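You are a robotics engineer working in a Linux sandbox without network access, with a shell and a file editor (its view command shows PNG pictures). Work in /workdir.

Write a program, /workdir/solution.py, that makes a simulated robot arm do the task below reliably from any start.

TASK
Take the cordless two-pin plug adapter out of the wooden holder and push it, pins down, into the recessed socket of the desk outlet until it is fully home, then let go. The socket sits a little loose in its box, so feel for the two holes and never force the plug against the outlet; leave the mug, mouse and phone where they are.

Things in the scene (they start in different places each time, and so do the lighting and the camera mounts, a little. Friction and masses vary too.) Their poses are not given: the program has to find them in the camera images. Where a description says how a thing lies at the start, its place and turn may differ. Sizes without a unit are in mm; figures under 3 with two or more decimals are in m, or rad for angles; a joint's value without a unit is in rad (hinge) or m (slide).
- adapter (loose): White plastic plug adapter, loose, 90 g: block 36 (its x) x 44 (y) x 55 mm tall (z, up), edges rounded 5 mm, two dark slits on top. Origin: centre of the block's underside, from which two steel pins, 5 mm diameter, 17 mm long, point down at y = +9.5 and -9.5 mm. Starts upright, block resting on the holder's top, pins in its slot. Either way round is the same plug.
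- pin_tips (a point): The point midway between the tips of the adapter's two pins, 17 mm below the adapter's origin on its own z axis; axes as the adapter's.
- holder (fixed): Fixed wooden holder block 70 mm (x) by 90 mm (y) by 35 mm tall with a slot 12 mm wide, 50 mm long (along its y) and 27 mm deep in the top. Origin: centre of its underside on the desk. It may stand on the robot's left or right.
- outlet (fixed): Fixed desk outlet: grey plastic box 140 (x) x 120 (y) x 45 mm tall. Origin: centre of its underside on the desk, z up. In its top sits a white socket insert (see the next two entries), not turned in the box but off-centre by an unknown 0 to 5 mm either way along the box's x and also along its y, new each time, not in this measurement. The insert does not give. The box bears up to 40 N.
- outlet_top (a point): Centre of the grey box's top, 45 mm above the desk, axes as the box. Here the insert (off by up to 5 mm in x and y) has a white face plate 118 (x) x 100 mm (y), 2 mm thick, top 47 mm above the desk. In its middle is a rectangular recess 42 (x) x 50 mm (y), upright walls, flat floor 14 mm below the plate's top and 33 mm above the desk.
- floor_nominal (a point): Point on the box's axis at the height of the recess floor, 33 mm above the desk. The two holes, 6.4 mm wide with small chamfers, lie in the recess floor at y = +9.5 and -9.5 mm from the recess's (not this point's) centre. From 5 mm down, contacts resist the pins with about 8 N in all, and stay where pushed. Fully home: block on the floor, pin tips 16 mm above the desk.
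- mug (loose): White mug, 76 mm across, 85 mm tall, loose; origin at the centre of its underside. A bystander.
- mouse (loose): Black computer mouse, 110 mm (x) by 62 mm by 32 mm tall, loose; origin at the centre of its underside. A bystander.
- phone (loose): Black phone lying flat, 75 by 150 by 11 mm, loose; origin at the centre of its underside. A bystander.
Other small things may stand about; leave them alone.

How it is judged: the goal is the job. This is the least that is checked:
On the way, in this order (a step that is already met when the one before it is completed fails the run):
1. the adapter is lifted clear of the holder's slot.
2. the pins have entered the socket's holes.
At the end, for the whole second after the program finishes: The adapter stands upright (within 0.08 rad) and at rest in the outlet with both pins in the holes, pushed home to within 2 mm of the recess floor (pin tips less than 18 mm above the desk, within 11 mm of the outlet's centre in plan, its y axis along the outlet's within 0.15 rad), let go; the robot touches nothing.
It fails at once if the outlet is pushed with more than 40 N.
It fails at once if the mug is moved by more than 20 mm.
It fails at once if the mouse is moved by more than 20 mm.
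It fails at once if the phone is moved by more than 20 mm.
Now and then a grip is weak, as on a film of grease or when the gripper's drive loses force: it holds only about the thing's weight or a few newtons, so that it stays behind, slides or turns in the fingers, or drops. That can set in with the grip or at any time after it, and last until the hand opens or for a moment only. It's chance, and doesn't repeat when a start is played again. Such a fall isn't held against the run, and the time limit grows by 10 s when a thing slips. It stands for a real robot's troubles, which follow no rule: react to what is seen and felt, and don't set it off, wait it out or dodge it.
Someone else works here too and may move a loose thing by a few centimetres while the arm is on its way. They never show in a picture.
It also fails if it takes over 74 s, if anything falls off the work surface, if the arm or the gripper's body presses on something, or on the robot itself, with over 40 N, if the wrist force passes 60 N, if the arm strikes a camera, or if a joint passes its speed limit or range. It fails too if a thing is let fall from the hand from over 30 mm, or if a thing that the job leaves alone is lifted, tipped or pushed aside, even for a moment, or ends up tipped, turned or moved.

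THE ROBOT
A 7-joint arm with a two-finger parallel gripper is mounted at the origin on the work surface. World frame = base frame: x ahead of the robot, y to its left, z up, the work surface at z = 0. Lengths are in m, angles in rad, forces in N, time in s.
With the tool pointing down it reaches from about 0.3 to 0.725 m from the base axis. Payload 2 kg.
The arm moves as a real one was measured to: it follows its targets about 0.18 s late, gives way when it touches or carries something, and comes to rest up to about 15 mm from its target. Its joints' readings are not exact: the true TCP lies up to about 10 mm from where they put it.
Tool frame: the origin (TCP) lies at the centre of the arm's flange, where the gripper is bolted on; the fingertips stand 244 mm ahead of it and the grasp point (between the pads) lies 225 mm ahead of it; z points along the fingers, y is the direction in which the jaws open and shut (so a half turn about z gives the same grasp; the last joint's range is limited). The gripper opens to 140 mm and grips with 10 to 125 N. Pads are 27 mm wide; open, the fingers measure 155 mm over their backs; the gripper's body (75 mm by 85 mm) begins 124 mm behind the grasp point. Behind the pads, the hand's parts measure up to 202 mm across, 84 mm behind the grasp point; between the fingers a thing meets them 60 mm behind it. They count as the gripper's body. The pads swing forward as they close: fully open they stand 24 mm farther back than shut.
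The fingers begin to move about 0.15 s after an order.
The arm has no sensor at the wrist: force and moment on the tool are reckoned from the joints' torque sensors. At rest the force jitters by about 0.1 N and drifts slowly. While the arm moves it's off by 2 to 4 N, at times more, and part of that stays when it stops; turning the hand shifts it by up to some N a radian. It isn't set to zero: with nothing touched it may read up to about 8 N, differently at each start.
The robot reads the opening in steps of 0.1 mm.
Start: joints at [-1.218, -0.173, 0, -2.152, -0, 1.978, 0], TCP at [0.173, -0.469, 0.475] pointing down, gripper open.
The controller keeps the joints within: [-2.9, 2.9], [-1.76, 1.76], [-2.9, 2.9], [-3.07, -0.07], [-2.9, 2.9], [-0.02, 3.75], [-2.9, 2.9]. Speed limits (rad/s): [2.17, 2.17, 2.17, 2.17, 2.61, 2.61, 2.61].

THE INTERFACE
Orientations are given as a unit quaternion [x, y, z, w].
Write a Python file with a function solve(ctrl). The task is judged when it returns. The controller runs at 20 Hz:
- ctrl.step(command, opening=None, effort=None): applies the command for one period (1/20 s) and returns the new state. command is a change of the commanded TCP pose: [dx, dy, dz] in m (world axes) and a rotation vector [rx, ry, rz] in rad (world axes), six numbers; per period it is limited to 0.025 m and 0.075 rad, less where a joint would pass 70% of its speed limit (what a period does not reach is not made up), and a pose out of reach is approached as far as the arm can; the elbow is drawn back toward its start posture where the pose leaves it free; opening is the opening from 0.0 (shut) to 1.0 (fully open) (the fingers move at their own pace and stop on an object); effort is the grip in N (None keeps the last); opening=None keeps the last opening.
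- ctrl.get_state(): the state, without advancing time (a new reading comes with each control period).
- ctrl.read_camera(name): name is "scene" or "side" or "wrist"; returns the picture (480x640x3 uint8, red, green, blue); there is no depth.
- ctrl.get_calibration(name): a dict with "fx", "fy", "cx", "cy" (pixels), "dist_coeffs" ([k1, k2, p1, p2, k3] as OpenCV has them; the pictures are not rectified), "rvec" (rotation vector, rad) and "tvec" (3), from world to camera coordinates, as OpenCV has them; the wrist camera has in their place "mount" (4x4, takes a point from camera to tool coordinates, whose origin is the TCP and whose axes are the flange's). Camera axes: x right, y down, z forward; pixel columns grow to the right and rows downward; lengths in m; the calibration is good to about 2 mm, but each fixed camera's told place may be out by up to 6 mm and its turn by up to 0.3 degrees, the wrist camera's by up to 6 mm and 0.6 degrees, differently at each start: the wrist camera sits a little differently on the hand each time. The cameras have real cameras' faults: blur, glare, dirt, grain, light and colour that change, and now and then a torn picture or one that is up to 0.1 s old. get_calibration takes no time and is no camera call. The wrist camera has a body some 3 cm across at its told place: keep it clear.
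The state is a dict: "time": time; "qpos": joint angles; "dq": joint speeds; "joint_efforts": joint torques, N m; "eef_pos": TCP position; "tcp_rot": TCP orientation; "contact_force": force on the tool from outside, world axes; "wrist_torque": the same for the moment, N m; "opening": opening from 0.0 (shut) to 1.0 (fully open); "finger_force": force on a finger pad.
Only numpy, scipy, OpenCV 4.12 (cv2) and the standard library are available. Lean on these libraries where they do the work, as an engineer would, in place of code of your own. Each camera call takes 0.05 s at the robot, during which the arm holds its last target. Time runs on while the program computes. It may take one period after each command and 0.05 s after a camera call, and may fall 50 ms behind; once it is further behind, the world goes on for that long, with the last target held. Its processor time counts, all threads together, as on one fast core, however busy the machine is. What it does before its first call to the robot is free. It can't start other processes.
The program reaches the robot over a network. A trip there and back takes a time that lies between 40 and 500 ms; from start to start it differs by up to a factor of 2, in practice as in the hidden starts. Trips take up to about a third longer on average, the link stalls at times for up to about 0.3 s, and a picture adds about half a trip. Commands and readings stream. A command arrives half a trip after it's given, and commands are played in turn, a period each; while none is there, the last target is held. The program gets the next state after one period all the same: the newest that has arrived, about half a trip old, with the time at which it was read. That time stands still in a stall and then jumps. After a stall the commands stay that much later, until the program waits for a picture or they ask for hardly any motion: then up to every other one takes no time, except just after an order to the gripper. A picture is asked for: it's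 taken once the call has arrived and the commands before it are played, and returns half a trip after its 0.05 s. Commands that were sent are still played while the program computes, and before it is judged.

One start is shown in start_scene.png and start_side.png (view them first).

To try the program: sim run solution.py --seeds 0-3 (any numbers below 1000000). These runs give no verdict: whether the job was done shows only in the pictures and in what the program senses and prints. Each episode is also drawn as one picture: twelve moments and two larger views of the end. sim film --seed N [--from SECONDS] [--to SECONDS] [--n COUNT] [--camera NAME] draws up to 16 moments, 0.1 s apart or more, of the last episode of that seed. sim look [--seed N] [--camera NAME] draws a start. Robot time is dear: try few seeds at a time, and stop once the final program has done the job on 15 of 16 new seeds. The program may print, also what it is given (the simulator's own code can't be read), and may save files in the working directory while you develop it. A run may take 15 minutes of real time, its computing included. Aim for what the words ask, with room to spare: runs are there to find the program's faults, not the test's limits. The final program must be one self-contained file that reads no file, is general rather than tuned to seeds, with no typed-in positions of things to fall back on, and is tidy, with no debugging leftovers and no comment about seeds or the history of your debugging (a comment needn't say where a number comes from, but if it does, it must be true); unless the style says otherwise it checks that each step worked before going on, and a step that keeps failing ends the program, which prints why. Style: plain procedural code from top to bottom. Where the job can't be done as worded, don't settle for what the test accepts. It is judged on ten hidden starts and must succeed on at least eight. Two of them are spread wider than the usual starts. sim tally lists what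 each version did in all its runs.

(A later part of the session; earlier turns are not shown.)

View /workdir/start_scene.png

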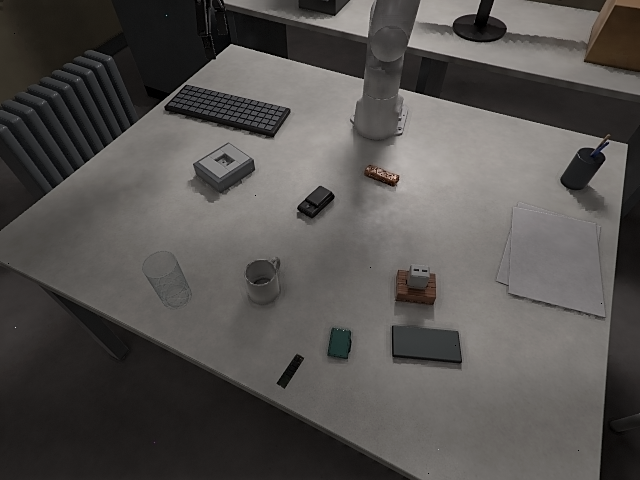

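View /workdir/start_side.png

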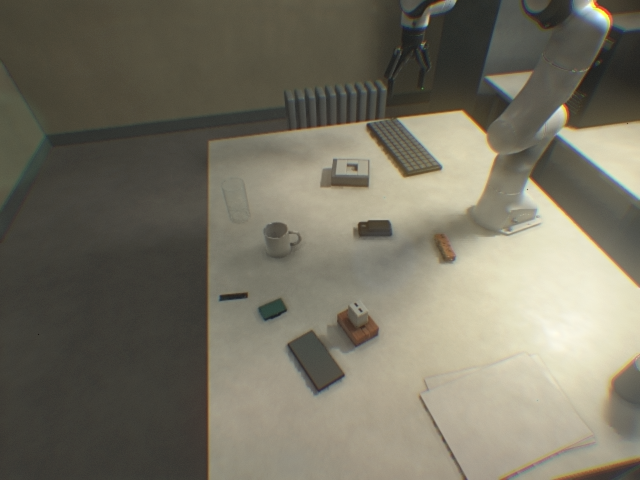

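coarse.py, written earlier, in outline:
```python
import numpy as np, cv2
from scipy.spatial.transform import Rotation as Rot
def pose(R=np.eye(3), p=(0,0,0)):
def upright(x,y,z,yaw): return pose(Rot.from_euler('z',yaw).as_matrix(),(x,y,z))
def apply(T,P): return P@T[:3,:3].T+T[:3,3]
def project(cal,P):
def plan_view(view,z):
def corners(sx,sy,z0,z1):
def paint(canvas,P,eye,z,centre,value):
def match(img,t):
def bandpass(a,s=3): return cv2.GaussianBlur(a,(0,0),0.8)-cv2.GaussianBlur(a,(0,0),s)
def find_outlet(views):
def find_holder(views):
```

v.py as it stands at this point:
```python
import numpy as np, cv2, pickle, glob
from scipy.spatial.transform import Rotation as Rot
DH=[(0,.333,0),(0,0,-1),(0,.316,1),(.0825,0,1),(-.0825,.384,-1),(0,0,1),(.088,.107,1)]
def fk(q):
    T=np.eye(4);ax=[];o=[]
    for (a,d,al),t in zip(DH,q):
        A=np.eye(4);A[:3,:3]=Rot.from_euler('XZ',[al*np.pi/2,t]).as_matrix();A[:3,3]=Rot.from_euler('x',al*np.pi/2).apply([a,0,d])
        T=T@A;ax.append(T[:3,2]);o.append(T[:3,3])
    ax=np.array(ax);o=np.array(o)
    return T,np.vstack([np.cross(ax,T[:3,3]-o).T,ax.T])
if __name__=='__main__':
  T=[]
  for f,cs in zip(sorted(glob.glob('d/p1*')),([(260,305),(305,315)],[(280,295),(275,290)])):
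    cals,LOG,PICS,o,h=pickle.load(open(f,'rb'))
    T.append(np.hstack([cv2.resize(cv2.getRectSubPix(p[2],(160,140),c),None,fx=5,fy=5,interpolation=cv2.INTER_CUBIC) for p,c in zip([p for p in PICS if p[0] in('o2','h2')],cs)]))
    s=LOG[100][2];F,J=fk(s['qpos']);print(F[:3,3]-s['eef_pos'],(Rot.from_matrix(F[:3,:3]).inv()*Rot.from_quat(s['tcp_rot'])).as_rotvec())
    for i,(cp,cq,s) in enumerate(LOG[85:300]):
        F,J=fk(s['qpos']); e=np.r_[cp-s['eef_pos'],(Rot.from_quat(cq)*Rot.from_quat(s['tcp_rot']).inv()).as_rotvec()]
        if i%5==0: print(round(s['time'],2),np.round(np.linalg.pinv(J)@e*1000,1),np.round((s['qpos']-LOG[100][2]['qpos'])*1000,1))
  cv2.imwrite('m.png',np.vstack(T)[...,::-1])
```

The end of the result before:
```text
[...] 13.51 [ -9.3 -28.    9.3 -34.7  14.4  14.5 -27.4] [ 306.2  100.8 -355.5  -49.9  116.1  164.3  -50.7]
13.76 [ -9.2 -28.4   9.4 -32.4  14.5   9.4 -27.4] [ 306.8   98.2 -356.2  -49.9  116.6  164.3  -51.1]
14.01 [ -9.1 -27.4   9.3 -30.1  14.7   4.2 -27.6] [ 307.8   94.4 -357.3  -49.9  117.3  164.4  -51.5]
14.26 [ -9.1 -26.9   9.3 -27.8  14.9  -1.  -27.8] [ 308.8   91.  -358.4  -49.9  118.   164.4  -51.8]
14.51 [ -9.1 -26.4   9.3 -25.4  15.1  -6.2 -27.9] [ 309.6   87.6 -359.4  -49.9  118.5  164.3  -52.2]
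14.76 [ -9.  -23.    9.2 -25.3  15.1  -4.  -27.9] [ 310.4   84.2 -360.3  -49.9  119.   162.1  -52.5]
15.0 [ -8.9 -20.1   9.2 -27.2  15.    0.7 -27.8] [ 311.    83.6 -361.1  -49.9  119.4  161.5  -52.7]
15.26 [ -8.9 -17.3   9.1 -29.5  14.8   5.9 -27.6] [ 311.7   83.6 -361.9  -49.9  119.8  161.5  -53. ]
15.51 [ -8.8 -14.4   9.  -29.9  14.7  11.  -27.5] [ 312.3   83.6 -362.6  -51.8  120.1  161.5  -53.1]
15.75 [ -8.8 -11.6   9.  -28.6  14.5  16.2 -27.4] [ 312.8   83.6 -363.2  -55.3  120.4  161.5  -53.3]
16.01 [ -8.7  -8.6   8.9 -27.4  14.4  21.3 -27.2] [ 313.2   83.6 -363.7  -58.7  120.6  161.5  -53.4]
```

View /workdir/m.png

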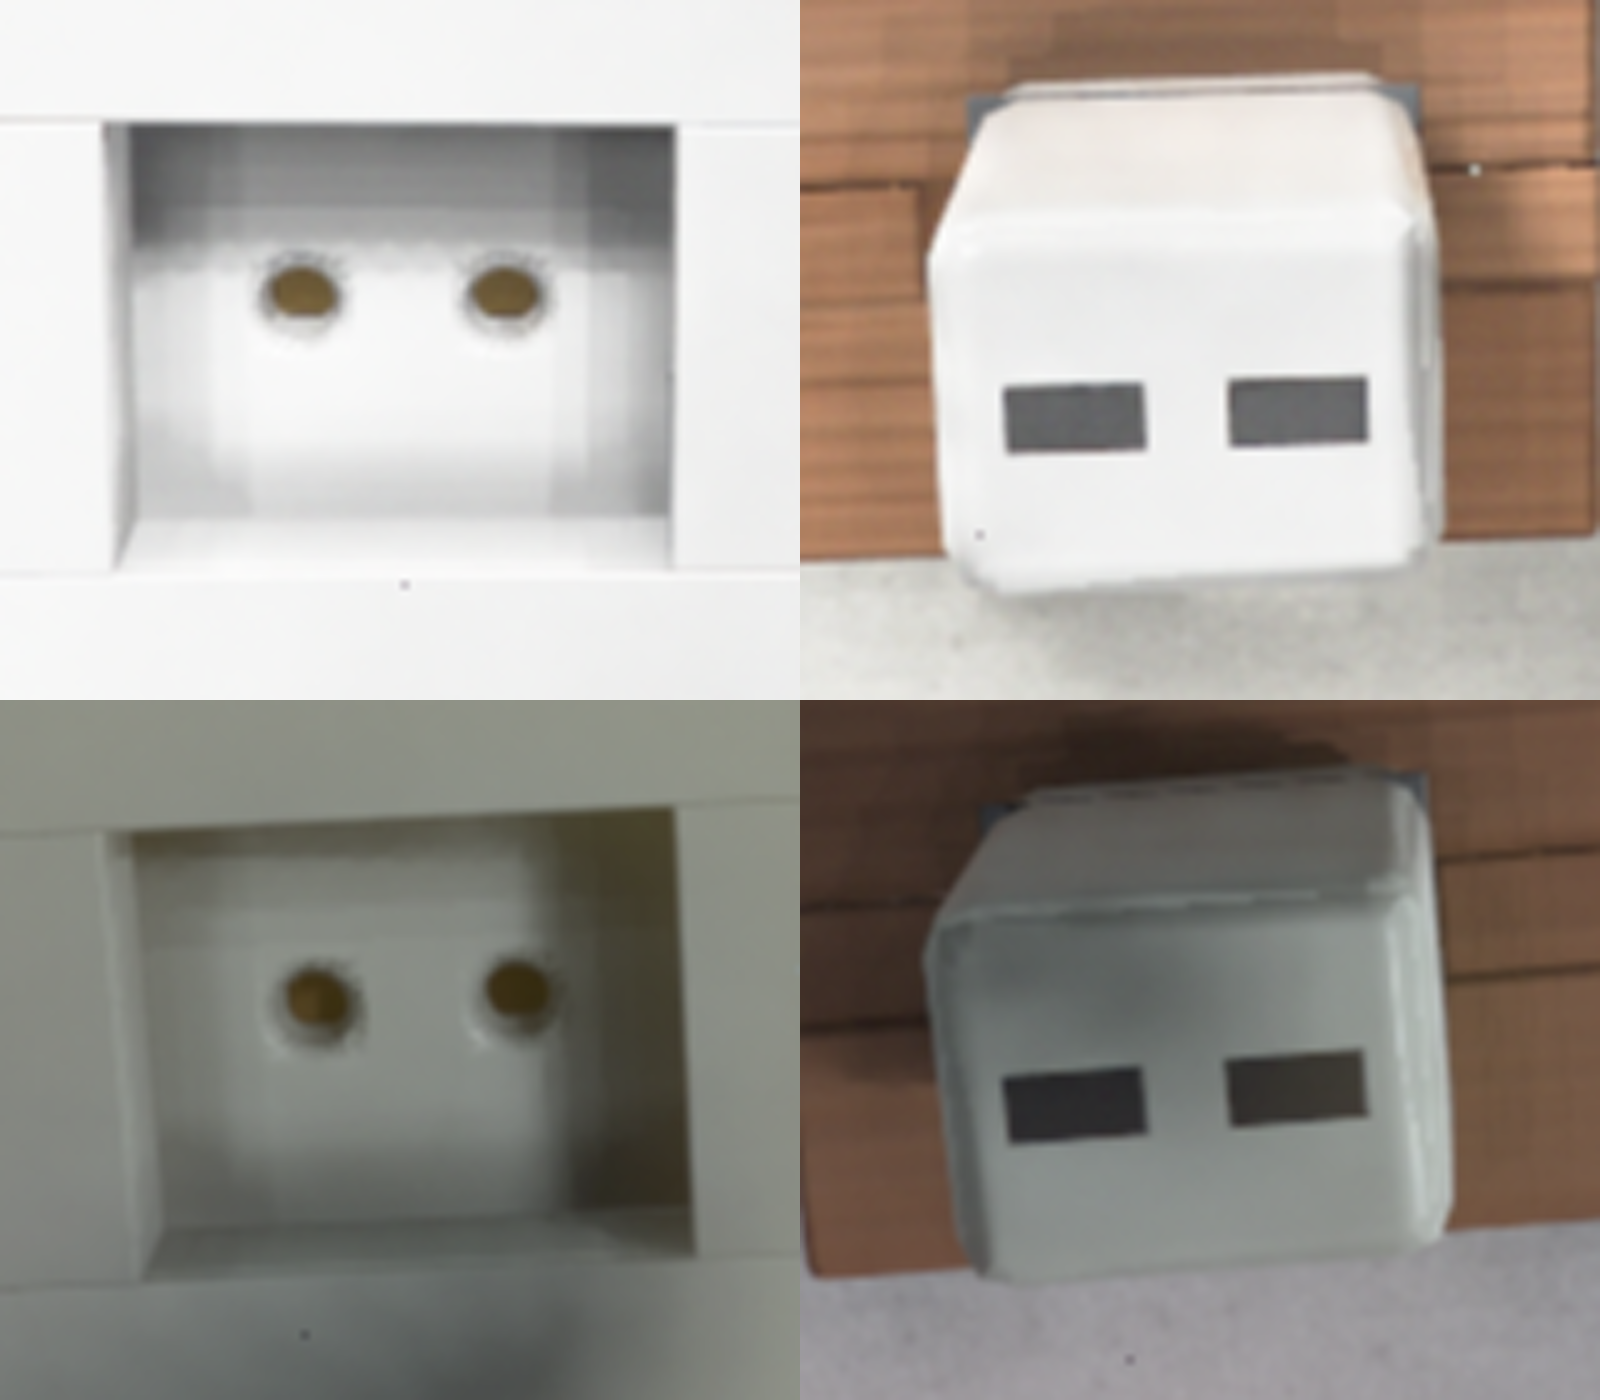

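```bash
cd /workdir; cat > fit.py <<'E'
from coarse import *
from scipy.ndimage import map_coordinates
def segment(a,b,sign,step,trim=0.0015):
    a,b=np.array(a,float),np.array(b,float); L=np.linalg.norm(b-a); t=(b-a)/L
    s=np.linspace(trim,L-trim,max(2,int(round(L/step))))
    return np.c_[a+s[:,None]*t,np.tile([*t,sign],(len(s),1))]
def rectangle(sx,sy,z,sign,step,y=0,trim=0.0015):
    c=corners(sx,sy,z,z)[:4]+[0,y,0]
    return np.vstack([segment(c[i],c[(i+1)%4],sign,step,trim) for i in range(4)])
def silhouette(size,z0,radius,eye,step):
    half=np.array(size)/2-radius; mid=np.array([0,0,z0+size[2]/2]); out=[]
    for k in range(3):
        i,j=(k+1)%3,(k+2)%3
        for si in(-1,1):
            for sj in(-1,1):
                a=np.zeros(3);a[i]=si*half[i];a[j]=sj*half[j]
                v=eye-mid-a; v[k]=0; d=np.linalg.norm(v); v/=d; t=np.eye(3)[k]
                for sg in(-1,1):
                    n=v*radius/d+sg*np.cross(t,v)*np.sqrt(1-(radius/d)**2)
                    if n[i]*si>0 and n[j]*sj>0:
                        c=mid+a+radius*n
                        out.append(segment(c+sg*t*half[k],c-sg*t*half[k],0,step))
    return np.vstack(out)
def socket_edges(eye):
    return np.vstack([rectangle(.118,.1,.014,1,.004),rectangle(.042,.05,.014,-1,.004)])
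def holder_edges(eye):
    return silhouette((.07,.09,.035),0,.001,eye,.004)
SL=[.006,.013,.010]
def adapter_edges(eye):
    return np.vstack([silhouette((.036,.044,.055),0,.005,eye,.002)]+[rectangle(SL[0],SL[1],.055,-1,.001,y,.0008) for y in(-SL[2],SL[2])])
def image_edges(view,T,E):
    img,cal,cam=view; M=np.linalg.inv(cam)@T
    uv=project(cal,apply(M,E[:,:3])); t=project(cal,apply(M,E[:,:3]+1e-4*E[:,3:6]))-uv
    t/=np.linalg.norm(t,axis=1,keepdims=True)
    return uv,np.c_[t[:,1],-t[:,0]]
def strength(g,sign):
    "g: ...x3 colour slope toward the inside"
    mag=np.linalg.norm(g,axis=-1)/np.sqrt(3)
    return np.where(sign==0,mag,np.maximum(g.mean(-1)*sign,0))
def prep(img): return np.sqrt(img.astype(np.float32)+4)
def eye_in(view,T): return (np.linalg.inv(T)@view[2])[:3,3]
def nudge(T,d): return T@pose(Rot.from_rotvec(d[3:]).as_matrix(),d[:3])
def search(view,model,T,reach,turn):
    img=cv2.GaussianBlur(prep(view[0]),(0,0),2.0)
    gx,gy=[cv2.Sobel(img,-1,*o,scale=1/8) for o in((1,0),(0,1))]
    E=model(eye_in(view,T))[::2]; s=np.arange(-reach,reach+1,3,dtype=np.float32)
    sh=np.stack(np.meshgrid(s,s),-1).reshape(-1,2); best=(-1,)
    for a in np.arange(-turn,turn+1e-6,0.05):
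        Ta=pose(Rot.from_euler('z',a).as_matrix()@T[:3,:3],T[:3,3])
        uv,n=image_edges(view,Ta,E); m=(uv[None]+sh[:,None]).astype(np.float32); n=n.astype(np.float32)
        g=cv2.remap(gx,m,None,cv2.INTER_NEAREST)*n[:,:1]+cv2.remap(gy,m,None,cv2.INTER_NEAREST)*n[:,1:]
        sc=np.tanh(strength(g,E[:,6])/0.2).mean(1); k=sc.argmax()
        if sc[k]>best[0]: best=(sc[k],Ta,sh[k],uv.mean(0))
    sc,Ta,d,c=best
    P=apply(Ta,E[:,:3]).mean(0); C=np.linalg.inv(view[2])
    J=(project(view[1],apply(C,P+1e-3*np.eye(3)[:2]))-project(view[1],apply(C,P))).T*1e3
    Ta[:2,3]+=np.linalg.solve(J,d)
    return Ta,sc
def refine(view,model,T,sigma,T0=None,ranges=(7,4,2.5,2),dbg=None):
    img=cv2.GaussianBlur(prep(view[0]),(0,0),0.7); T0=T if T0 is None else T0
    for r in ranges:
        E=model(eye_in(view,T)); uv,n=image_edges(view,T,E)
        s=np.arange(-r-1,r+1.01,0.5); 
        prof=0
        for o in(-1.5,0,1.5):
            m=uv[:,None]+s[None,:,None]*n[:,None]+o*np.c_[-n[:,1],n[:,0]][:,None]
            prof=prof+cv2.remap(img,m.astype(np.float32),None,cv2.INTER_CUBIC,borderMode=cv2.BORDER_REPLICATE)/3
        g=strength(prof[:,2:]-prof[:,:-2],E[:,6:7]); s=s[1:-1]
        peak=(g[:,1:-1]>=g[:,2:])&(g[:,1:-1]>g[:,:-2])
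        k=(g[:,1:-1]*peak*np.exp(-.5*(s[1:-1]/r)**2)).argmax(1)+1; i=np.arange(len(E))
        a,b,c=g[i,k-1],g[i,k],g[i,k+1]
        ok=peak[i,k-1]&(b>0.08)&(uv>3).all(1)&(uv<[636,476]).all(1)
        off=s[k]+.25*(a-c)/np.minimum(a-2*b+c,-1e-6)
        target=uv+np.where(ok,off,0)[:,None]*n; w=ok*np.minimum(b/0.4,1)
        C=np.linalg.inv(view[2])
        res=lambda T:((project(view[1],apply(C@T,E[:,:3]))-target)*n).sum(1)
        J=np.stack([(res(nudge(T,d))-res(T))/1e-5 for d in np.eye(6)*1e-5],1)
        for _ in range(4):
            e=res(T); W=w/(1+(e/(0.25*r))**2)
            D=np.linalg.inv(T0)@T; p=np.r_[D[:3,3],Rot.from_matrix(D[:3,:3]).as_rotvec()]
            H=J.T@(W[:,None]*J)+np.diag(1/np.square(sigma))
            T=nudge(T,-np.linalg.solve(H,J.T@(W*e)+p/np.square(sigma)))
    e=res(T)
    if dbg is not None: dbg.append((target+e[:,None]*n,target,ok,e,E))
    return T,np.mean(ok&(abs(e)<1))
def tcp(s): return pose(Rot.from_quat(s['tcp_rot']).as_matrix(),s['eef_pos'])
def draw(img,dbg,z=3,c=(290,290),wh=(300,300)):
    o=np.array(c)-(np.array(wh)-1)/2
    im=cv2.resize(cv2.getRectSubPix(img,wh,c),None,fx=z,fy=z,interpolation=cv2.INTER_CUBIC)
    for uv,t,ok,e,E in dbg:
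        for p,k,r in zip(uv,ok,e):
            cv2.circle(im,tuple(np.round(((p-o+.5)*z-.5)*16).astype(int)),16,(0,255,0) if k and abs(r)<1 else (255,0,0) if k else (0,0,255),-1,cv2.LINE_AA,4)
    return im
def show(T): return np.r_[T[:3,3]*1000,Rot.from_matrix(T[:3,:3]).as_euler('xyz',degrees=True)].round(2)
if __name__=='__main__':
    import pickle,glob,time
    np.set_printoptions(suppress=True,linewidth=200); R=[]
    for f in sorted(glob.glob('d/p1*')):
        cals,LOG,PICS,o,h=pickle.load(open(f,'rb')); row=[]
        for tag,n,im,s in PICS[2:]:
            v=(im,cals['wrist'],tcp(s)@cals['wrist']['mount']); dbg=[]; t=time.process_time()
            if tag[0]=='o':
                T,sc=search(v,socket_edges,upright(*o[0],.033,o[1]),45,.2)
                T,q=refine(v,socket_edges,T,[.01,.01,.01,.02,.02,.1],dbg=dbg); print(tag,show(T),round(sc,2),round(q,2),time.process_time()-t)
            else:
                T,sc=search(v,holder_edges,upright(*h[1],0,h[2]),45,.2)
                T,q=refine(v,holder_edges,T,[.01,.01,.01,.01,.01,.1],dbg=dbg); print(tag,show(T),round(sc,2),round(q,2))
                T,sc=search(v,adapter_edges,T@pose(p=(0,0,.035)),30,.2)
                T,q=refine(v,adapter_edges,T,[.01,.01,.01,.01,.01,.1],dbg=dbg); print(' ad',show(T),round(sc,2),round(q,2))
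            if tag in('o2','h2'): row.append(draw(im,dbg))
        R.append(np.hstack(row))
    cv2.imwrite('m.png',np.vstack(R)[...,::-1])
E
python3 fit.py
```

View /workdir/m.png

```text
o1 [561.96 -74.13  39.79  -1.42  -0.41  13.16] 0.88 0.96 0.26056716099999977
o2 [561.88 -70.42  39.11  -1.61  -0.59  13.35] 0.82 0.93 0.10514275699999986
o3 [561.91 -70.19  39.05  -1.51  -0.6   13.36] 0.85 0.93 0.31466811100000003
o3 [561.92 -70.15  39.    -1.48  -0.63  13.36] 0.85 0.91 0.10481623499999992
o3 [561.95 -70.21  39.08  -1.49  -0.59  13.37] 0.84 0.93 0.09532144699999989
h1 [612.24 172.45   3.34  -0.03  -0.31 -27.64] 0.91 0.9
 ad [613.81 176.44  38.13  -0.51  -1.1  -27.79] 0.98 0.88
h2 [611.38 174.87   4.21  -0.21  -0.09 -27.71] 0.8 0.85
 ad [613.04 178.77  38.81  -0.55  -1.17 -27.57] 0.95 0.86
o1 [578.97 331.37  38.72  -0.46  -1.53  -5.42] 0.93 0.95 0.117638715
o2 [575.89 334.68  38.94  -0.56  -1.54  -5.3 ] 0.88 0.95 0.11724024799999988
o3 [575.5  334.5   38.69  -0.57  -1.52  -5.18] 0.87 0.96 0.14903932100000006
o3 [575.37 334.53  38.67  -0.58  -1.51  -5.17] 0.85 0.95 0.12075260799999965
o3 [575.45 334.43  38.7   -0.58  -1.49  -5.17] 0.86 0.97 0.12357560300000037
h1 [ 432.18 -194.39    2.3    -0.33    0.     25.95] 0.8 0.96
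 ad [ 430.76 -190.89   37.63   -0.97    0.37   25.85] 0.95 0.93
h2 [ 432.84 -191.08    2.72   -0.4     0.14   26.04] 0.7 0.8
 ad [ 431.55 -187.68   38.36   -1.09    0.15   25.98] 0.92 0.9
```

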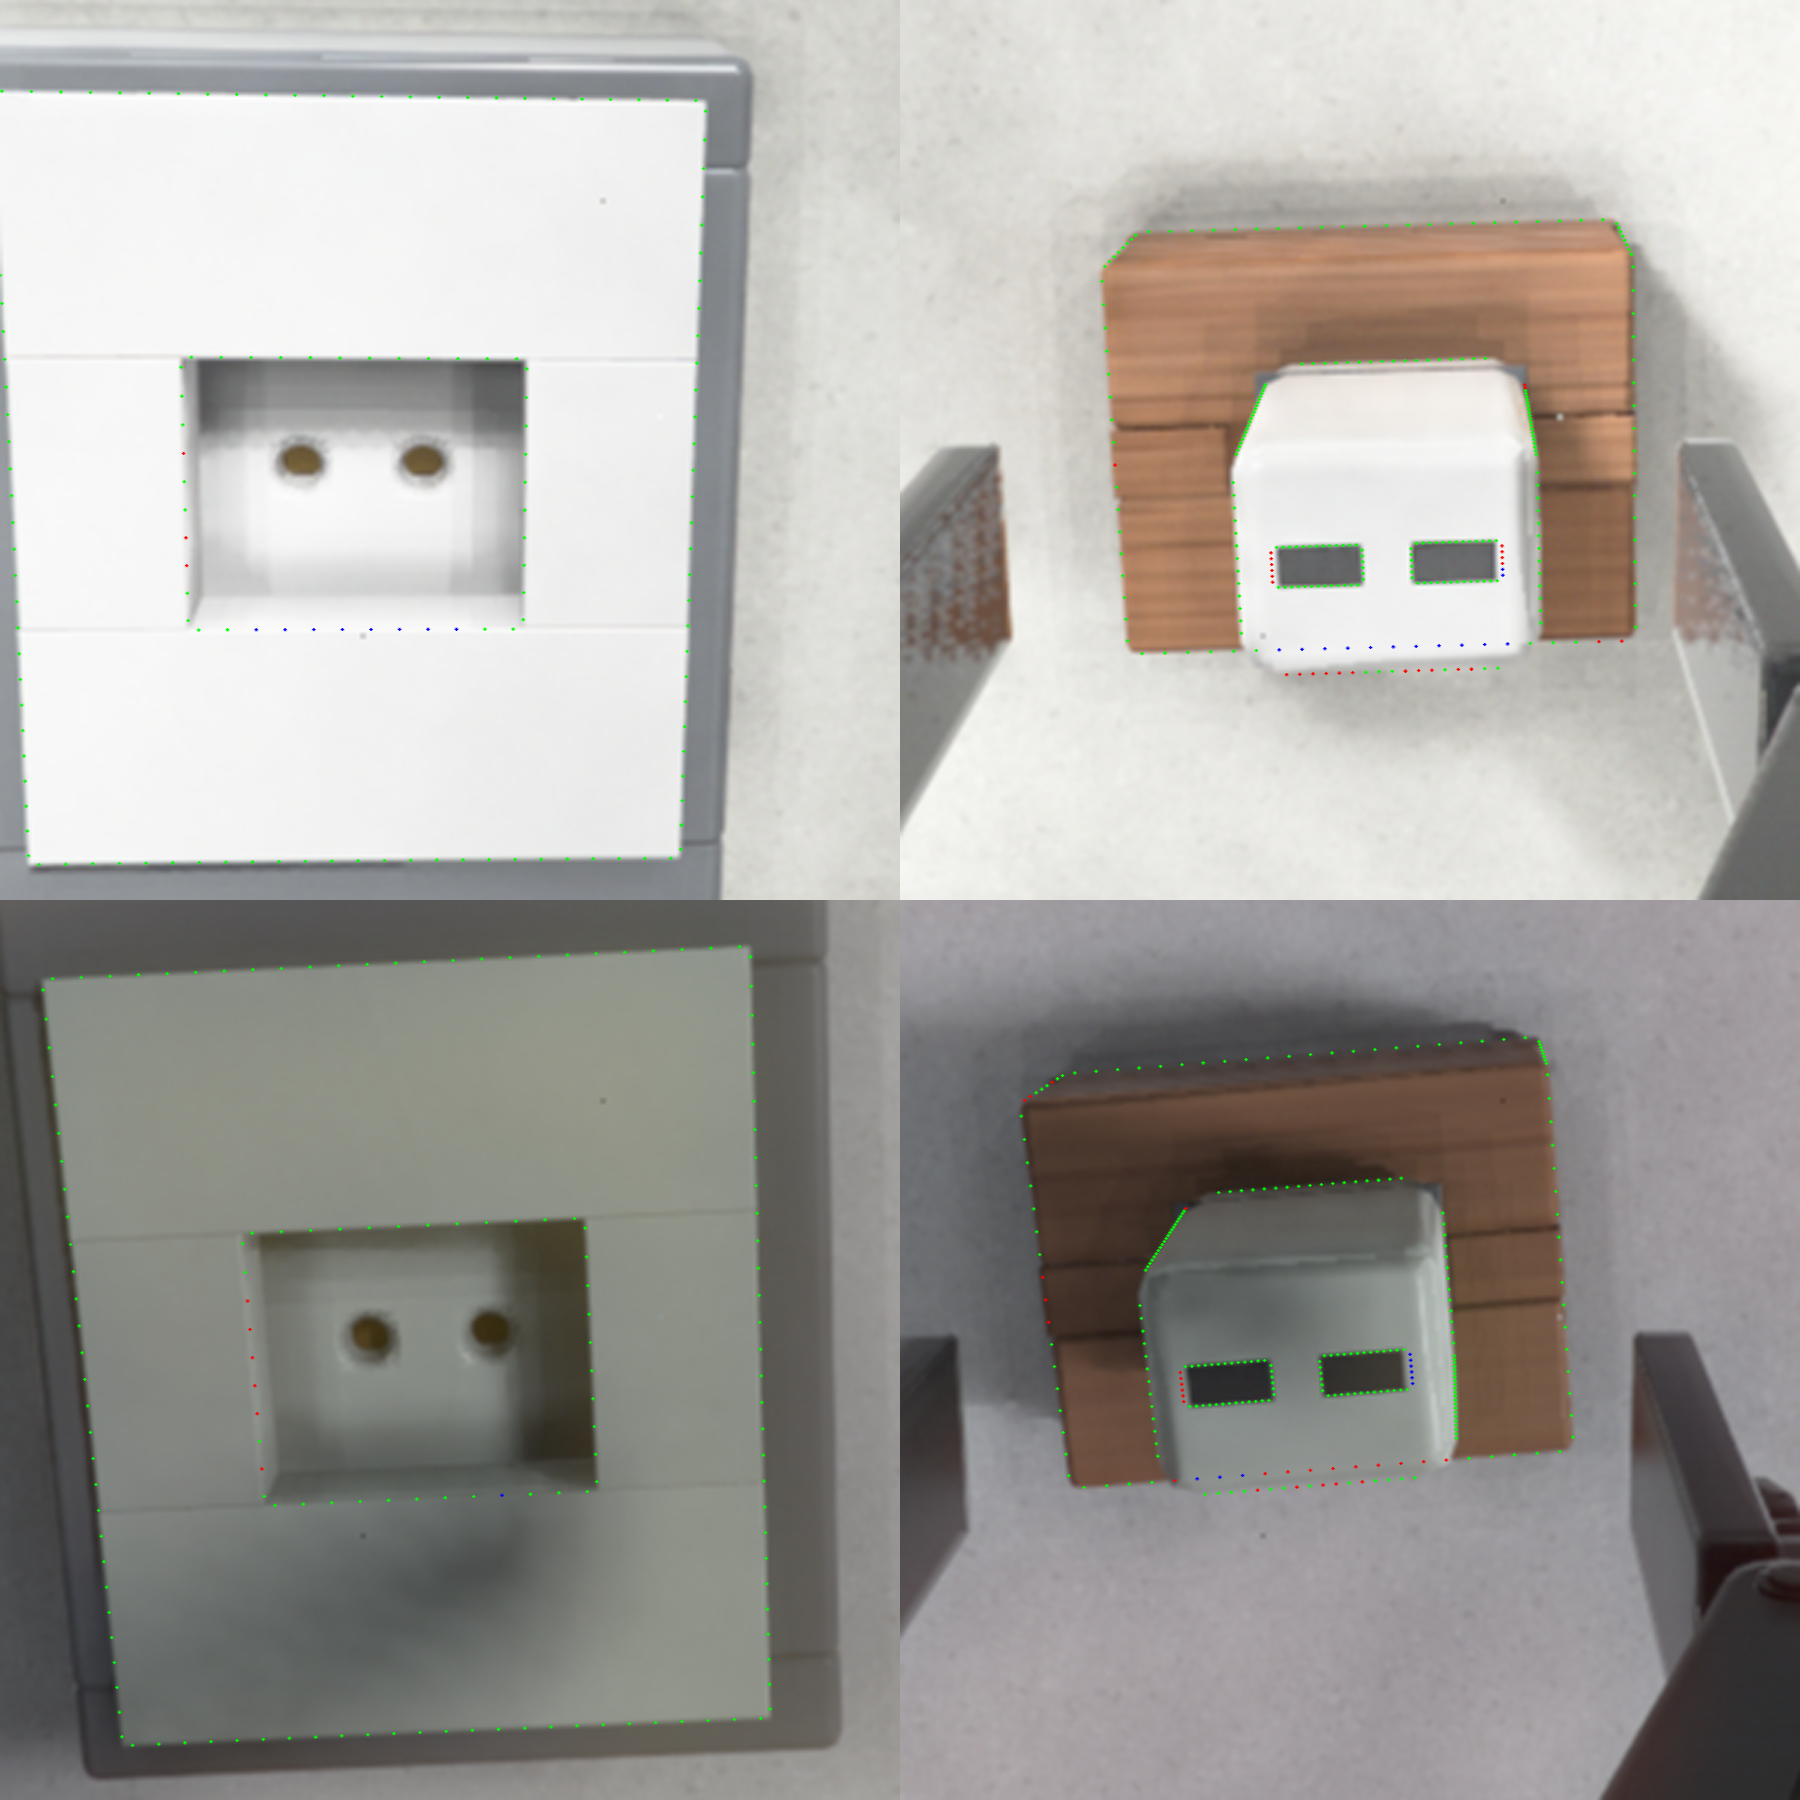

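```bash
cd /workdir; cat > ident.py <<'E'
from v import *
import sys
np.set_printoptions(suppress=True,linewidth=200,precision=3)
logs=[pickle.load(open(f,'rb'))[1] for f in sorted(glob.glob('d/p1*'))]
for lag in (1,2,3,4):
  print('lag',lag)
  rows=[]
  for LOG in logs:
    for i in range(8,len(LOG)-2):
        if LOG[i+1][2]['time']-LOG[i-6][2]['time']>0.39: continue
        s=LOG[i][2]; cp,cq,_=LOG[i-lag]; F,J=fk(s['qpos'])
        e=np.r_[cp-s['eef_pos'],(Rot.from_quat(cq)*Rot.from_quat(s['tcp_rot']).inv()).as_rotvec()]
        dt=LOG[i+1][2]['time']-LOG[i-1][2]['time']
        if dt<0.05: continue
        dq=(LOG[i+1][2]['qpos']-LOG[i-1][2]['qpos'])/dt; acc=(LOG[i+1][2]['dq']-LOG[i-1][2]['dq'])/dt
        v=J@dq
        rows.append(np.stack([np.linalg.pinv(J)@e,J[:3].T@e[:3],J[3:].T@e[3:],dq,J[:3].T@v[:3],np.sign(dq),acc],1))
  rows=np.array(rows)
  for j in range(7):
    r=rows[:,j]; r=r[(abs(r[:,3])>0.006)&(abs(r[:,3])<0.3)]
    A=r[:,1:]; x=np.linalg.lstsq(A,r[:,0],rcond=None)[0]
    print(j+1,len(r),x,'rms',np.std(A@x-r[:,0]).round(4))
E
python3 ident.py
```

```text
lag 1
1 374 [ 1.863  0.017  0.067 -0.066 -0.006  0.005] rms 0.0056
2 242 [ 0.765  0.721  0.269 -0.55   0.021  0.016] rms 0.0089
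3 495 [ 2.939  0.051  0.16  -0.363 -0.009 -0.039] rms 0.0107
4 260 [-1.273 -0.977  0.291 -0.129  0.026  0.03 ] rms 0.0103
5 240 [ 7.074 -0.044  0.278 -1.187  0.012 -0.012] rms 0.0069
6 212 [-16.42   -0.505   0.216   3.16    0.018   0.003] rms 0.0031
7 190 [0.    0.157 0.201 0.    0.022 0.013] rms 0.0101
lag 2
1 374 [ 1.565  0.005  0.066 -0.019 -0.005  0.006] rms 0.0053
2 242 [ 1.1    0.79   0.226 -0.511  0.019  0.01 ] rms 0.0072
3 495 [ 3.024  0.05   0.133 -0.309 -0.008 -0.031] rms 0.0089
4 260 [-0.896 -0.912  0.249 -0.166  0.024  0.019] rms 0.0081
5 240 [ 9.565 -0.053  0.228 -1.394  0.013 -0.012] rms 0.0061
6 212 [-16.023  -0.425   0.174   2.389   0.016   0.002] rms 0.0026
7 190 [0.    0.181 0.155 0.    0.022 0.005] rms 0.0088
lag 3
1 374 [ 1.146 -0.016  0.065  0.013 -0.005  0.006] rms 0.0051
2 242 [ 1.834  0.842  0.181 -0.502  0.017  0.004] rms 0.0065
3 495 [ 2.901  0.045  0.105 -0.218 -0.007 -0.024] rms 0.0072
4 260 [-0.125 -0.849  0.205 -0.266  0.021  0.008] rms 0.007
5 240 [10.77  -0.065  0.176 -1.183  0.014 -0.011] rms 0.0053
6 212 [-15.375  -0.333   0.128   1.597   0.015   0.001] rms 0.0023
7 190 [ 0.     0.221  0.108  0.     0.021 -0.001] rms 0.0078
lag 4
1 374 [ 0.716 -0.048  0.062  0.008 -0.005  0.004] rms 0.0048
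2 242 [ 2.867  0.892  0.132 -0.454  0.014 -0.001] rms 0.0064
3 495 [ 2.689  0.039  0.075 -0.131 -0.006 -0.017] rms 0.0058
4 260 [ 1.252 -0.837  0.157 -0.383  0.017  0.   ] rms 0.0063
5 240 [ 7.278 -0.074  0.119 -0.507  0.015 -0.011] rms 0.0046
6 212 [-14.672  -0.237   0.082   0.856   0.014  -0.001] rms 0.0022
7 190 [ 0.     0.302  0.062  0.     0.019 -0.005] rms 0.0073
```

```bash
cd /workdir; cat > probe2.py <<'E'
import numpy as np,pickle,time
from scipy.spatial.transform import Rotation as Rot
def pose(R=np.eye(3), p=(0,0,0)):
    T=np.eye(4); T[:3,:3]=R; T[:3,3]=p; return T
def tcp(s): return pose(Rot.from_quat(s['tcp_rot']).as_matrix(),s['eef_pos'])
DH=[(0,.333,0),(0,0,-1),(0,.316,1),(.0825,0,1),(-.0825,.384,-1),(0,0,1),(.088,.107,1)]
def jac(q):
    T=np.eye(4);ax=[];o=[]
    for (a,d,al),t in zip(DH,q):
        c,s=np.cos(t),np.sin(t);ca,sa=1-abs(al),al
        T=T@np.array([[c,-s,0,a],[s*ca,c*ca,-sa,-sa*d],[s*sa,c*sa,ca,ca*d],[0,0,0,1]]);ax.append(T[:3,2]);o.append(T[:3,3])
    ax=np.array(ax);o=np.array(o)
    return np.vstack([np.cross(ax,T[:3,3]-o).T,ax.T])
def diff(A,B): return np.r_[A[:3,3]-B[:3,3],Rot.from_matrix(A[:3,:3]@B[:3,:3].T).as_rotvec()]
def plus(T,d): return pose(Rot.from_rotvec(d[3:]).as_matrix()@T[:3,:3],T[:3,3]+d[:3])
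F=np.array([6,20,8,24,13,16,22])*1e-3
def solve(ctrl):
    np.set_printoptions(suppress=True,linewidth=200,precision=1)
    s=ctrl.get_state(); cmd=tcp(s); TIP=pose(p=(0,0,.285))
    def send(T):
        nonlocal s,cmd
        d=diff(T,cmd); d/=max(1,np.linalg.norm(d[:3])/.02,np.linalg.norm(d[3:])/.05)
        s=ctrl.step(d); cmd=plus(cmd,d)
    G=pose(Rot.from_euler('xz',[np.pi,.2]).as_matrix(),(.5,-.15,.42))
    S=cmd.copy(); d=diff(G,S)
    for u in np.linspace(0,1,45): send(plus(S,d*(3*u*u-2*u**3)))
    for i in range(8): send(G)
    steps=np.array([[0,0,0],[4,-3,0],[0,0,-6],[-2,1.5,0],[0,0,-4]])*1e-3
    for al,e0,ki,rate in ((.7,.003,.04,.0),(.7,.002,.03,.0004),(.9,.003,.02,.0002),(.5,.002,.03,.0006)):
        print(al,e0,ki,rate); I=np.zeros(7)
        for st in steps:
            G=G.copy(); G[:3,3]+=st; E=[]
            for i in range(45):
                J=jac(s['qpos']); e=np.linalg.pinv(J)@diff(G,tcp(s)); sat=np.clip(e/e0,-1,1)
                I+=ki*np.clip(e,-.01,.01)+rate*sat
                send(plus(G,J@(I+al*F*sat))); E.append(diff(G@TIP,tcp(s)@TIP)*1000)
            E=np.array(E); print(' xy',np.linalg.norm(E[::4,:2],axis=1),'z',E[12::8,2],'rot',E[-1,3:],'I',I*1e3)
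        G[2,3]+=.01
E
sim run probe2.py --seeds 2
```

```text
seed 2: ran (49.23 s)
  peaks (forces smoothed over 0.04 s; joint_speed as a share of its limit): {'wrist_N': 2.67, 'joint_speed': 0.2}
  printed:
    0.7 0.003 0.04 0.0
     xy [9.2 7.7 2.  1.8 3.8 7.1 1.1 5.2 1.  7.  5.4 2.2] z [-1.8  2.3  3.7  2.   0.9] rot [-3.4 -0.8 -1.8] I [-1.6 -2.1 -1.7  1.5 -6.7  0.7 -6.8]
     xy [6.  5.9 1.5 5.7 3.4 4.9 5.6 3.  6.3 2.6 6.1 6.6] z [-1.6 -0.   2.9 -2.4  5.8] rot [ -7.9 -17.5   5.9] I [  0.1   0.9   0.4   4.6 -10.3  -0.8  -3.9]
     xy [6.1 5.  4.7 4.  6.1 3.3 4.3 4.  3.3 4.1 1.  4. ] z [-4.1  3.1  1.2  0.7  0.9] rot [-1.5 -0.2 -9. ] I [  0.4  -5.9   1.1  -4.5 -12.5   5.9   2.7]
     xy [4.6 3.8 3.8 4.2 3.3 4.5 3.8 1.9 3.  1.9 2.2 3. ] z [-0.1 -0.3 -0.2 -0.1  0.7] rot [-0.9 -1.4 -7.1] I [  0.  -16.9   0.9 -16.9 -14.7   6.7   7.3]
     xy [ 2.9  0.2  6.3 10.   1.5 11.9 10.3  7.6 13.7  1.1 13.2  9. ] z [  8.4  -9.3   4.6   5.5 -12.9] rot [ 8.2 27.8  1.5] I [ -0.  -13.9   0.9 -14.6 -15.6   4.4   6.8]
    0.7 0.002 0.03 0.0004
     xy [ 4.8 12.3  4.5 10.7 11.7  2.5  9.9  9.9  1.9  0.7  1.9  0.3] z [-7.  -5.3 10.8 -2.4  0.9] rot [-0.7 -1.1  0.1] I [-2.2 -3.5 -2.1 -5.7 -3.9  2.9 -3.3]
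     xy [ 5.6  7.4  4.1  5.1  9.4  1.9 10.6 11.4  6.9 15.4  3.7 10. ] z [ -2.2  -4.5  12.  -13.    5.2] rot [ -7.1 -21.9  -7. ] I [  0.3  -2.6   0.3  -7.1 -11.6   0.6  -1.6]
     xy [12.1 11.2  3.6  5.3  2.3  3.3  6.7  3.6  7.6 10.2  2.9 13.1] z [ 0.1 -0.   2.5 -5.7 11.2] rot [ -6.3 -28.5 -10.6] I [ -0.4  -9.   -0.3 -12.1 -13.1   4.6   3.8]
     xy [11.8  2.6 14.6  7.6  9.8 14.2  2.3 13.1  9.7  9.3 15.2  3.5] z [-11.2  13.7 -10.3   3.7   5.5] rot [ 1.4 -2.3 -8.3] I [ -1.  -12.   -1.3  -8.    8.    4.5   7.1]
     xy [ 5.3 13.6  4.6 14.4 10.4 10.  14.   3.1 13.7 10.3  9.4 14.7] z [ 11.6  -2.4  -5.9  13.2 -12.8] rot [10.3 35.3 -5.5] I [ -2.9 -11.4  -3.6 -10.4  15.4   1.5 -13.7]
    0.9 0.003 0.02 0.0002
     xy [14.7  5.4  5.   7.5 15.   4.2 12.1 12.  10.6 21.6  3.8 15.5] z [ -1.3  -5.6  15.4 -19.7  11.9] rot [-12.4 -38.7   8.4] I [-1.9 -1.7 -2.1 -2.1 -1.6 -1.7 -8.5]
     xy [20.  13.8 12.2 17.9  2.9 15.3 12.2 15.5 19.8  4.8 16.6  8.3] z [-18.4  11.6  -9.2  -4.6  15.1] rot [ -7.9 -23.6  11.9] I [-0.1 -4.8 -0.2 -1.6 -3.2  1.3 -4.4]
     xy [ 4.5 20.2 11.9  8.8 13.4  7.9  7.9 11.9  8.2 13.7 10.9  8. ] z [  7.7   5.8 -15.9   7.7   3.8] rot [1.3 5.8 9.8] I [-0.5 -6.5 -0.6 -2.9 -5.1  3.3 -7.4]
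     xy [13.  21.2  9.3  6.5 11.2 12.4  6.7 19.7 18.9  6.9 16.6 14.7] z [ -2.2  13.9 -15.7  -4.4  17.8] rot [-12.  -36.8   9.5] I [-1.4 -8.3 -1.5 -5.9 -6.7  5.6 -4.4]
     xy [ 9.9 15.2 19.8  7.9 14.9 17.5  5.9 20.1 20.3  5.4 16.8 16.6] z [-13.8  18.9 -13.6  -9.3  18.7] rot [-13.7 -43.2  -1.1] I [-2.  -8.6 -2.  -7.3 -8.7  6.3 -1.3]
    0.5 0.002 0.03 0.0006
     xy [13.7 11.7 18.  10.2  7.4 11.3 12.   9.8  3.4  5.7  6.7  3.1] z [-8.8  3.6  9.4 -3.5 -3.5] rot [2.  8.  4.1] I [  3.9  -4.2   4.  -11.9  -7.8   2.   12.3]
     xy [ 4.3 10.9 13.7  8.6  5.7  4.8  5.9  5.2  1.4  4.9 10.5  8.1] z [ 5.6  3.1  2.9 -2.6 -5.7] rot [  3.8   7.5 -10.1] I [ -2.3   0.5  -2.4   6.3 -14.   -5.2 -17. ]
     xy [7.3 4.7 3.2 6.8 7.9 3.7 0.8 3.7 4.8 3.2 2.8 5.5] z [4.2 7.  3.5 2.  2.7] rot [ 0.4 -4.2  5.6] I [ -3.1 -25.1  -3.4 -31.9  15.7  13.2  -7.7]
     xy [7.3 6.8 2.3 4.1 4.8 7.3 5.4 2.6 2.9 3.7 2.9 3.6] z [ 0.9 -3.1 -3.1 -3.1 -2. ] rot [-3.2  4.1  5.3] I [ 3.6 -4.5  4.4 -7.5 -7.4  7.4 -7. ]
     xy [ 4.1  6.6  6.3  3.6  4.4  5.7  7.2  6.9  9.8 13.1  9.5  4.2] z [-1.6  0.7  2.4 -6.7 -4.7] rot [  4.7  -0.6 -15.9] I [ -3.5  -4.   -3.2   3.9  10.9  -8.5 -13.4]
seed 2 drawn, picture: /workdir/pics/film_15_2.png
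1 run
```

```bash
cd /workdir; cat > toy.py <<'E'
from probe2 import *
from v import fk
import glob
np.set_printoptions(suppress=True,linewidth=200,precision=2)
Kq=np.diag([40,30,50,25,35,25,10.]);Kx=np.diag([400,400,400,15,15,15.]);Bq=np.diag([4,6,5,5,3,2,1.]);Bx=np.diag([37,37,37,2,2,2.])
if __name__=='__main__':
  for f in sorted(glob.glob('d/p1*')):
    LOG=pickle.load(open(f,'rb'))[1]
    for i in range(105,300,5):
        s=LOG[i][2]; cp,cq,_=LOG[i-2]; J=jac(s['qpos'])
        e=diff(pose(Rot.from_quat(cq).as_matrix(),cp),tcp(s)); o=np.linalg.pinv(J)@e
        dq=(LOG[i+1][2]['qpos']-LOG[i-1][2]['qpos'])/.1
        t=(Kq+J.T@Kx@J)@o-(Bq+J.T@Bx@J)@dq
        print(' '.join(f"{a:6.2f}{'+' if b>.003 else '-' if b<-.003 else ' '}" for a,b in zip(t,dq)))
    print()
E
python3 toy.py
```

```text
 -0.16+  -1.21    0.25-   0.65   -0.60    0.49+  -0.20 
 -0.18+  -1.02    0.24-   1.15   -0.53    0.49+  -0.20 
 -0.16+  -0.47    0.25-   1.13+  -0.46    0.39   -0.19 
 -0.11+   0.08    0.18-   1.17+  -0.40    0.30   -0.19 
 -0.18+   0.41    0.16-   0.88+  -0.30    0.19   -0.20 
 -0.19+   0.24    0.13-   0.63   -0.20    0.18   -0.23 
 -0.19+   0.02    0.19-   0.12   -0.10    0.15   -0.26 
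 -0.20+  -0.20    0.17-  -0.39   -0.01    0.11   -0.29 
 -0.22+  -0.41    0.20-  -0.91    0.08    0.07   -0.31 
 -0.22+  -0.62    0.19-  -1.44    0.15    0.03   -0.34 
 -0.35+  -0.71    0.41-  -1.47    0.20    0.05   -0.35 
  0.20+  -0.72    0.44-  -1.53    0.25    0.04   -0.32 
  0.10+  -0.78    0.43-  -1.53    0.32    0.05   -0.21 
  0.08+  -0.85    0.42-  -1.52    0.38    0.06   -0.10 
  0.10+  -0.91    0.41-  -1.52    0.45    0.07    0.00 
  0.14+  -0.96    0.42-  -1.54    0.51    0.08    0.10 
 -0.24+  -0.99    0.02-  -1.50    0.56    0.09    0.15 
 -0.50+  -0.99   -0.22-  -1.47    0.57    0.09    0.10 
 -0.41   -0.98   -0.11-  -1.41    0.56    0.10   -0.03 
 -0.43   -0.95   -0.11-  -1.36    0.55    0.11   -0.14 
 -0.47   -0.94   -0.13-  -1.30    0.54    0.11   -0.25 
 -0.50   -0.93   -0.12-  -1.23    0.52    0.12   -0.36 
 -0.03   -0.93    0.38-  -1.22    0.52    0.13   -0.43 
 -0.19+  -1.33    0.16   -0.94    0.54    0.09   -0.40 
 -0.19+  -1.89-   0.18-  -0.52    0.56    0.01   -0.41 
 -0.19+  -1.80-   0.18-  -0.51    0.58   -0.21   -0.41 
 -0.19+  -1.71-   0.17-  -0.53    0.60   -0.42   -0.41 
 -0.18+  -1.74-   0.18-  -0.35    0.62   -0.43-  -0.42 
 -0.18+  -1.44-   0.16   -0.49    0.63   -0.42-  -0.42 
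 -0.17   -1.09    0.16   -0.78    0.62   -0.38   -0.42 
 -0.16   -0.43    0.17   -1.26    0.62   -0.31   -0.42 
 -0.17    0.19    0.15   -1.67-   0.62   -0.23   -0.42 
 -0.17    0.50    0.15   -1.64-   0.61   -0.03   -0.41 
 -0.17    0.84    0.15   -1.67-   0.61    0.16   -0.41 
 -0.17+   0.65+   0.18-  -1.43-   0.61    0.27   -0.41 
 -0.16   -6.45-   0.19    3.74+   0.70   -0.48-  -0.44 
 -0.00   -4.96-   0.25    2.60+   0.88   -0.93-  -0.51 
  2.28+   2.42-   2.50   -1.14+   1.33+  -0.61-   1.02+
  4.80+   0.73+   5.23+   1.00    1.79   -0.24    2.51+

 -0.03+   3.05+   0.66-  -1.58    0.54+   0.09   -0.14 
 -0.15+   4.89+   0.49-  -4.62-  -0.11    0.81+   0.01 
  0.12+  -4.95+   1.87-   1.59-   0.24    0.77+  -0.10 
 -0.34+  -1.24-   1.18-  -0.39    0.36+   0.42   -0.21 
 -0.30+  -1.39    1.01-  -0.13    0.42+   0.49   -0.40 
 -0.29+  -1.50    1.33-   0.51    0.33+   0.53+  -0.54-
 -0.28+  -1.47    1.23-   1.06    0.34+   0.53+  -0.55-
 -0.21+  -1.10    1.26-   1.15+   0.36+   0.45   -0.55-
 -0.17+  -0.53    1.15-   1.11+   0.39+   0.32   -0.56-
 -0.00+  -0.21    1.26-   0.97+   0.40+   0.23   -0.55-
  0.01+  -0.41    1.26-   0.87    0.42+   0.27   -0.55-
 -0.05+  -0.70    1.16-   0.46    0.43+   0.29   -0.55-
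 -0.11+  -0.99    1.13-   0.05    0.44+   0.32   -0.55-
 -0.09+  -1.26    1.12-  -0.38    0.45+   0.34   -0.54-
 -0.09+  -1.49    1.09-  -0.83    0.47+   0.36   -0.54 
 -0.21+  -1.51    0.95-  -1.05    0.48+   0.36   -0.55-
  0.14+  -1.47    1.13-  -0.94    0.51+   0.36   -0.55 
  0.04+  -1.39    1.09-  -0.63    0.49+   0.36   -0.49 
  0.00+  -1.29    1.01-  -0.33    0.50+   0.36   -0.45 
  0.07+  -1.20    1.01-  -0.02    0.51+   0.37   -0.41 
  0.11+  -1.11    1.00-   0.28    0.52+   0.37   -0.37 
 -0.07+  -1.08    0.80-   0.42    0.53+   0.37   -0.35 
 -0.13+  -1.14    0.78-   0.31    0.53+   0.38   -0.41 
 -0.07   -1.28    0.88-   0.02    0.52+   0.39   -0.52 
 -0.09   -1.41    0.91-  -0.26    0.52+   0.39   -0.57-
 -0.17   -1.55    0.86-  -0.53    0.52+   0.40   -0.57-
 -0.21   -1.55    0.84-  -0.88    0.54+   0.39   -0.57-
 -0.01   -1.49    0.97-  -1.06    0.55+   0.37   -0.56-
 -0.01   -1.72    0.91   -0.90    0.54    0.34   -0.56 
 -0.01+  -1.62-   0.94-  -0.90    0.54    0.15   -0.56 
 -0.03+  -1.53-   0.92-  -0.90    0.55   -0.03   -0.56 
 -0.01+  -1.57-   0.93-  -0.83    0.56   -0.20   -0.57 
 -0.00   -1.59-   0.93-  -0.76    0.57   -0.36   -0.57 
 -0.01   -1.35-   0.91-  -0.83    0.58   -0.35-  -0.57 
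  0.02   -1.14    0.93-  -1.00    0.58   -0.33   -0.57 
 -0.00   -0.38    0.90   -1.51    0.57   -0.29   -0.57 
  0.01   -0.01    0.90   -1.59-   0.57   -0.13   -0.57 
  0.02    0.22    0.90   -1.54-   0.56    0.07   -0.57 
  0.02    0.51    0.89   -1.54-   0.55    0.26   -0.56
```

```bash
cd /workdir; cat > toy2.py <<'E'
from toy import *
from scipy.optimize import differential_evolution
Fn=np.array([.6,1.3,.7,1.35,.5,.45,.55])
qs=[]
for f in sorted(glob.glob('d/p1*')):
    LOG=pickle.load(open(f,'rb'))[1]; qs+=[LOG[200][2]['qpos'],LOG[-1][2]['qpos']]
N=160; rng=np.random.default_rng(0)
J=np.array([jac(qs[i%4]) for i in range(N)]); Jp=np.linalg.pinv(J); P=Jp@J; JT=J.transpose(0,2,1)
K=Kq+JT@Kx@J; B=Bq+JT@Bx@J; Ki=np.linalg.inv(K)
M=np.diag([.3,.5,.3,.3,.12,.12,.08])+JT@np.diag([4,4,4,.05,.05,.02])@J
Jt=J[:,:3]+np.cross(J[:,3:].transpose(0,2,1),[0,0,-.285]).transpose(0,2,1)
Fr=Fn*rng.uniform(.7,1.3,(N,7)); bias=Fn*rng.uniform(-.3,.3,(N,7)); dl=rng.integers(2,5,N)
mv=lambda A,x:(A@x[...,None])[...,0]
g0=mv(Jp,rng.normal(size=(N,6))*[.005,.005,.004,.008,.008,.02]); g1=g0+mv(Jp,rng.normal(size=(N,6))*[.002,.002,.0,.002,.002,.002]+[0,0,-.008,0,0,0]); g2=g1+mv(Jp,np.tile([0,0,-.005,0,0,0],(N,1)))
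h=.01; A=M/h+B; Ad=np.einsum('nii->ni',A)
def run(p,verbose=False):
    al,e0,ki,rate,lead,kp,dz=p
    q=np.zeros((N,7));v=q.copy();I=q.copy();H=np.zeros((130,N,7));E=[]
    for t in range(120):
        g=g0 if t<50 else g1 if t<90 else g2
        e=mv(P,g-q-lead*v); ed=e-np.clip(e,-dz,dz); sat=np.clip(ed/e0,-1,1)
        I+=ki*mv(K,np.clip(e,-.01,.01))+rate*Fn*sat; I=np.clip(I,-1.5*Fn,1.5*Fn)
        H[t+5]=g+kp*e+mv(P,mv(Ki,I+al*Fn*sat)); qd=H[t+5-dl,np.arange(N)]
        for k in range(5):
            b=mv(M,v)/h+mv(K,qd-q)+bias
            for it in range(2):
                for j in range(7):
                    r=b[:,j]-np.einsum('ni,ni->n',A[:,j],v)+Ad[:,j]*v[:,j]
                    v[:,j]=(r-np.clip(r,-Fr[:,j],Fr[:,j]))/Ad[:,j]
            q=q+h*v
        E.append(np.c_[mv(Jt,g-q),mv(J,g-q)[:,3:]]*1e3)
    E=np.array(E); xy=np.linalg.norm(E[...,:2],axis=2)
    if verbose:
        for pc in(50,90): print(np.percentile(xy[::5],pc,axis=1))
        print(np.percentile(abs(E[[49,89,119],:,2:]),90,axis=1))
    w=np.r_[25:50,70:120]
    return np.sqrt((xy[w]**2).mean())+.15*abs(E[w,:,2]).mean()+.03*abs(E[w,:,3:]).mean()
if __name__=='__main__':
    print(run([0,.003,.06,0,0,0,0],True))
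    r=differential_evolution(run,[(0,1),(.0005,.006),(0,.1),(0,.15),(0,.35),(-.8,.5),(0,.001)],maxiter=22,popsize=6,workers=4,updating='deferred',polish=False,seed=0)
    print([float(f'{x:.3g}') for x in r.x],run(r.x,True))
E
time OMP_NUM_THREADS=1 python3 toy2.py
```

```text
[6.39 4.64 3.75 3.5  3.15 2.81 2.39 1.98 1.76 1.37 2.75 2.7  3.7  3.58 3.49 2.97 2.45 2.17 1.92 1.42 1.55 1.57 1.49 1.37]
[11.42  9.24  6.61  6.05  6.36  6.44  6.53  6.42  6.11  5.75  6.31  6.35  8.19  6.92  6.11  5.77  5.59  5.16  4.7   4.05  4.01  3.51  3.21  2.85]
[[ 2.89  2.75  5.08  6.8 ]
 [ 2.32  4.04 10.35  3.69]
 [ 2.01  2.25  3.43  3.23]]
3.425791405155627
[6.39 3.51 1.7  1.07 0.75 0.59 0.46 0.41 0.36 0.35 2.42 1.31 1.29 0.91 0.6  0.55 0.45 0.44 0.41 0.56 0.59 0.47 0.39 0.37]
[11.42  7.45  3.18  2.41  1.58  1.17  0.81  0.7   0.66  0.58  4.44  3.06  2.68  1.97  1.26  1.07  0.84  0.86  0.79  1.04  1.18  1.02  0.79  0.72]
[[0.33 1.09 0.9  1.44]
 [0.42 1.11 1.15 1.7 ]
 [0.57 1.12 1.2  1.49]]
[0.937, 0.000608, 0.0789, 0.000212, 0.33, -0.249, 0.0002] 0.7148309779360328

real	0m59.946s
user	3m29.072s
sys	0m0.448s
```

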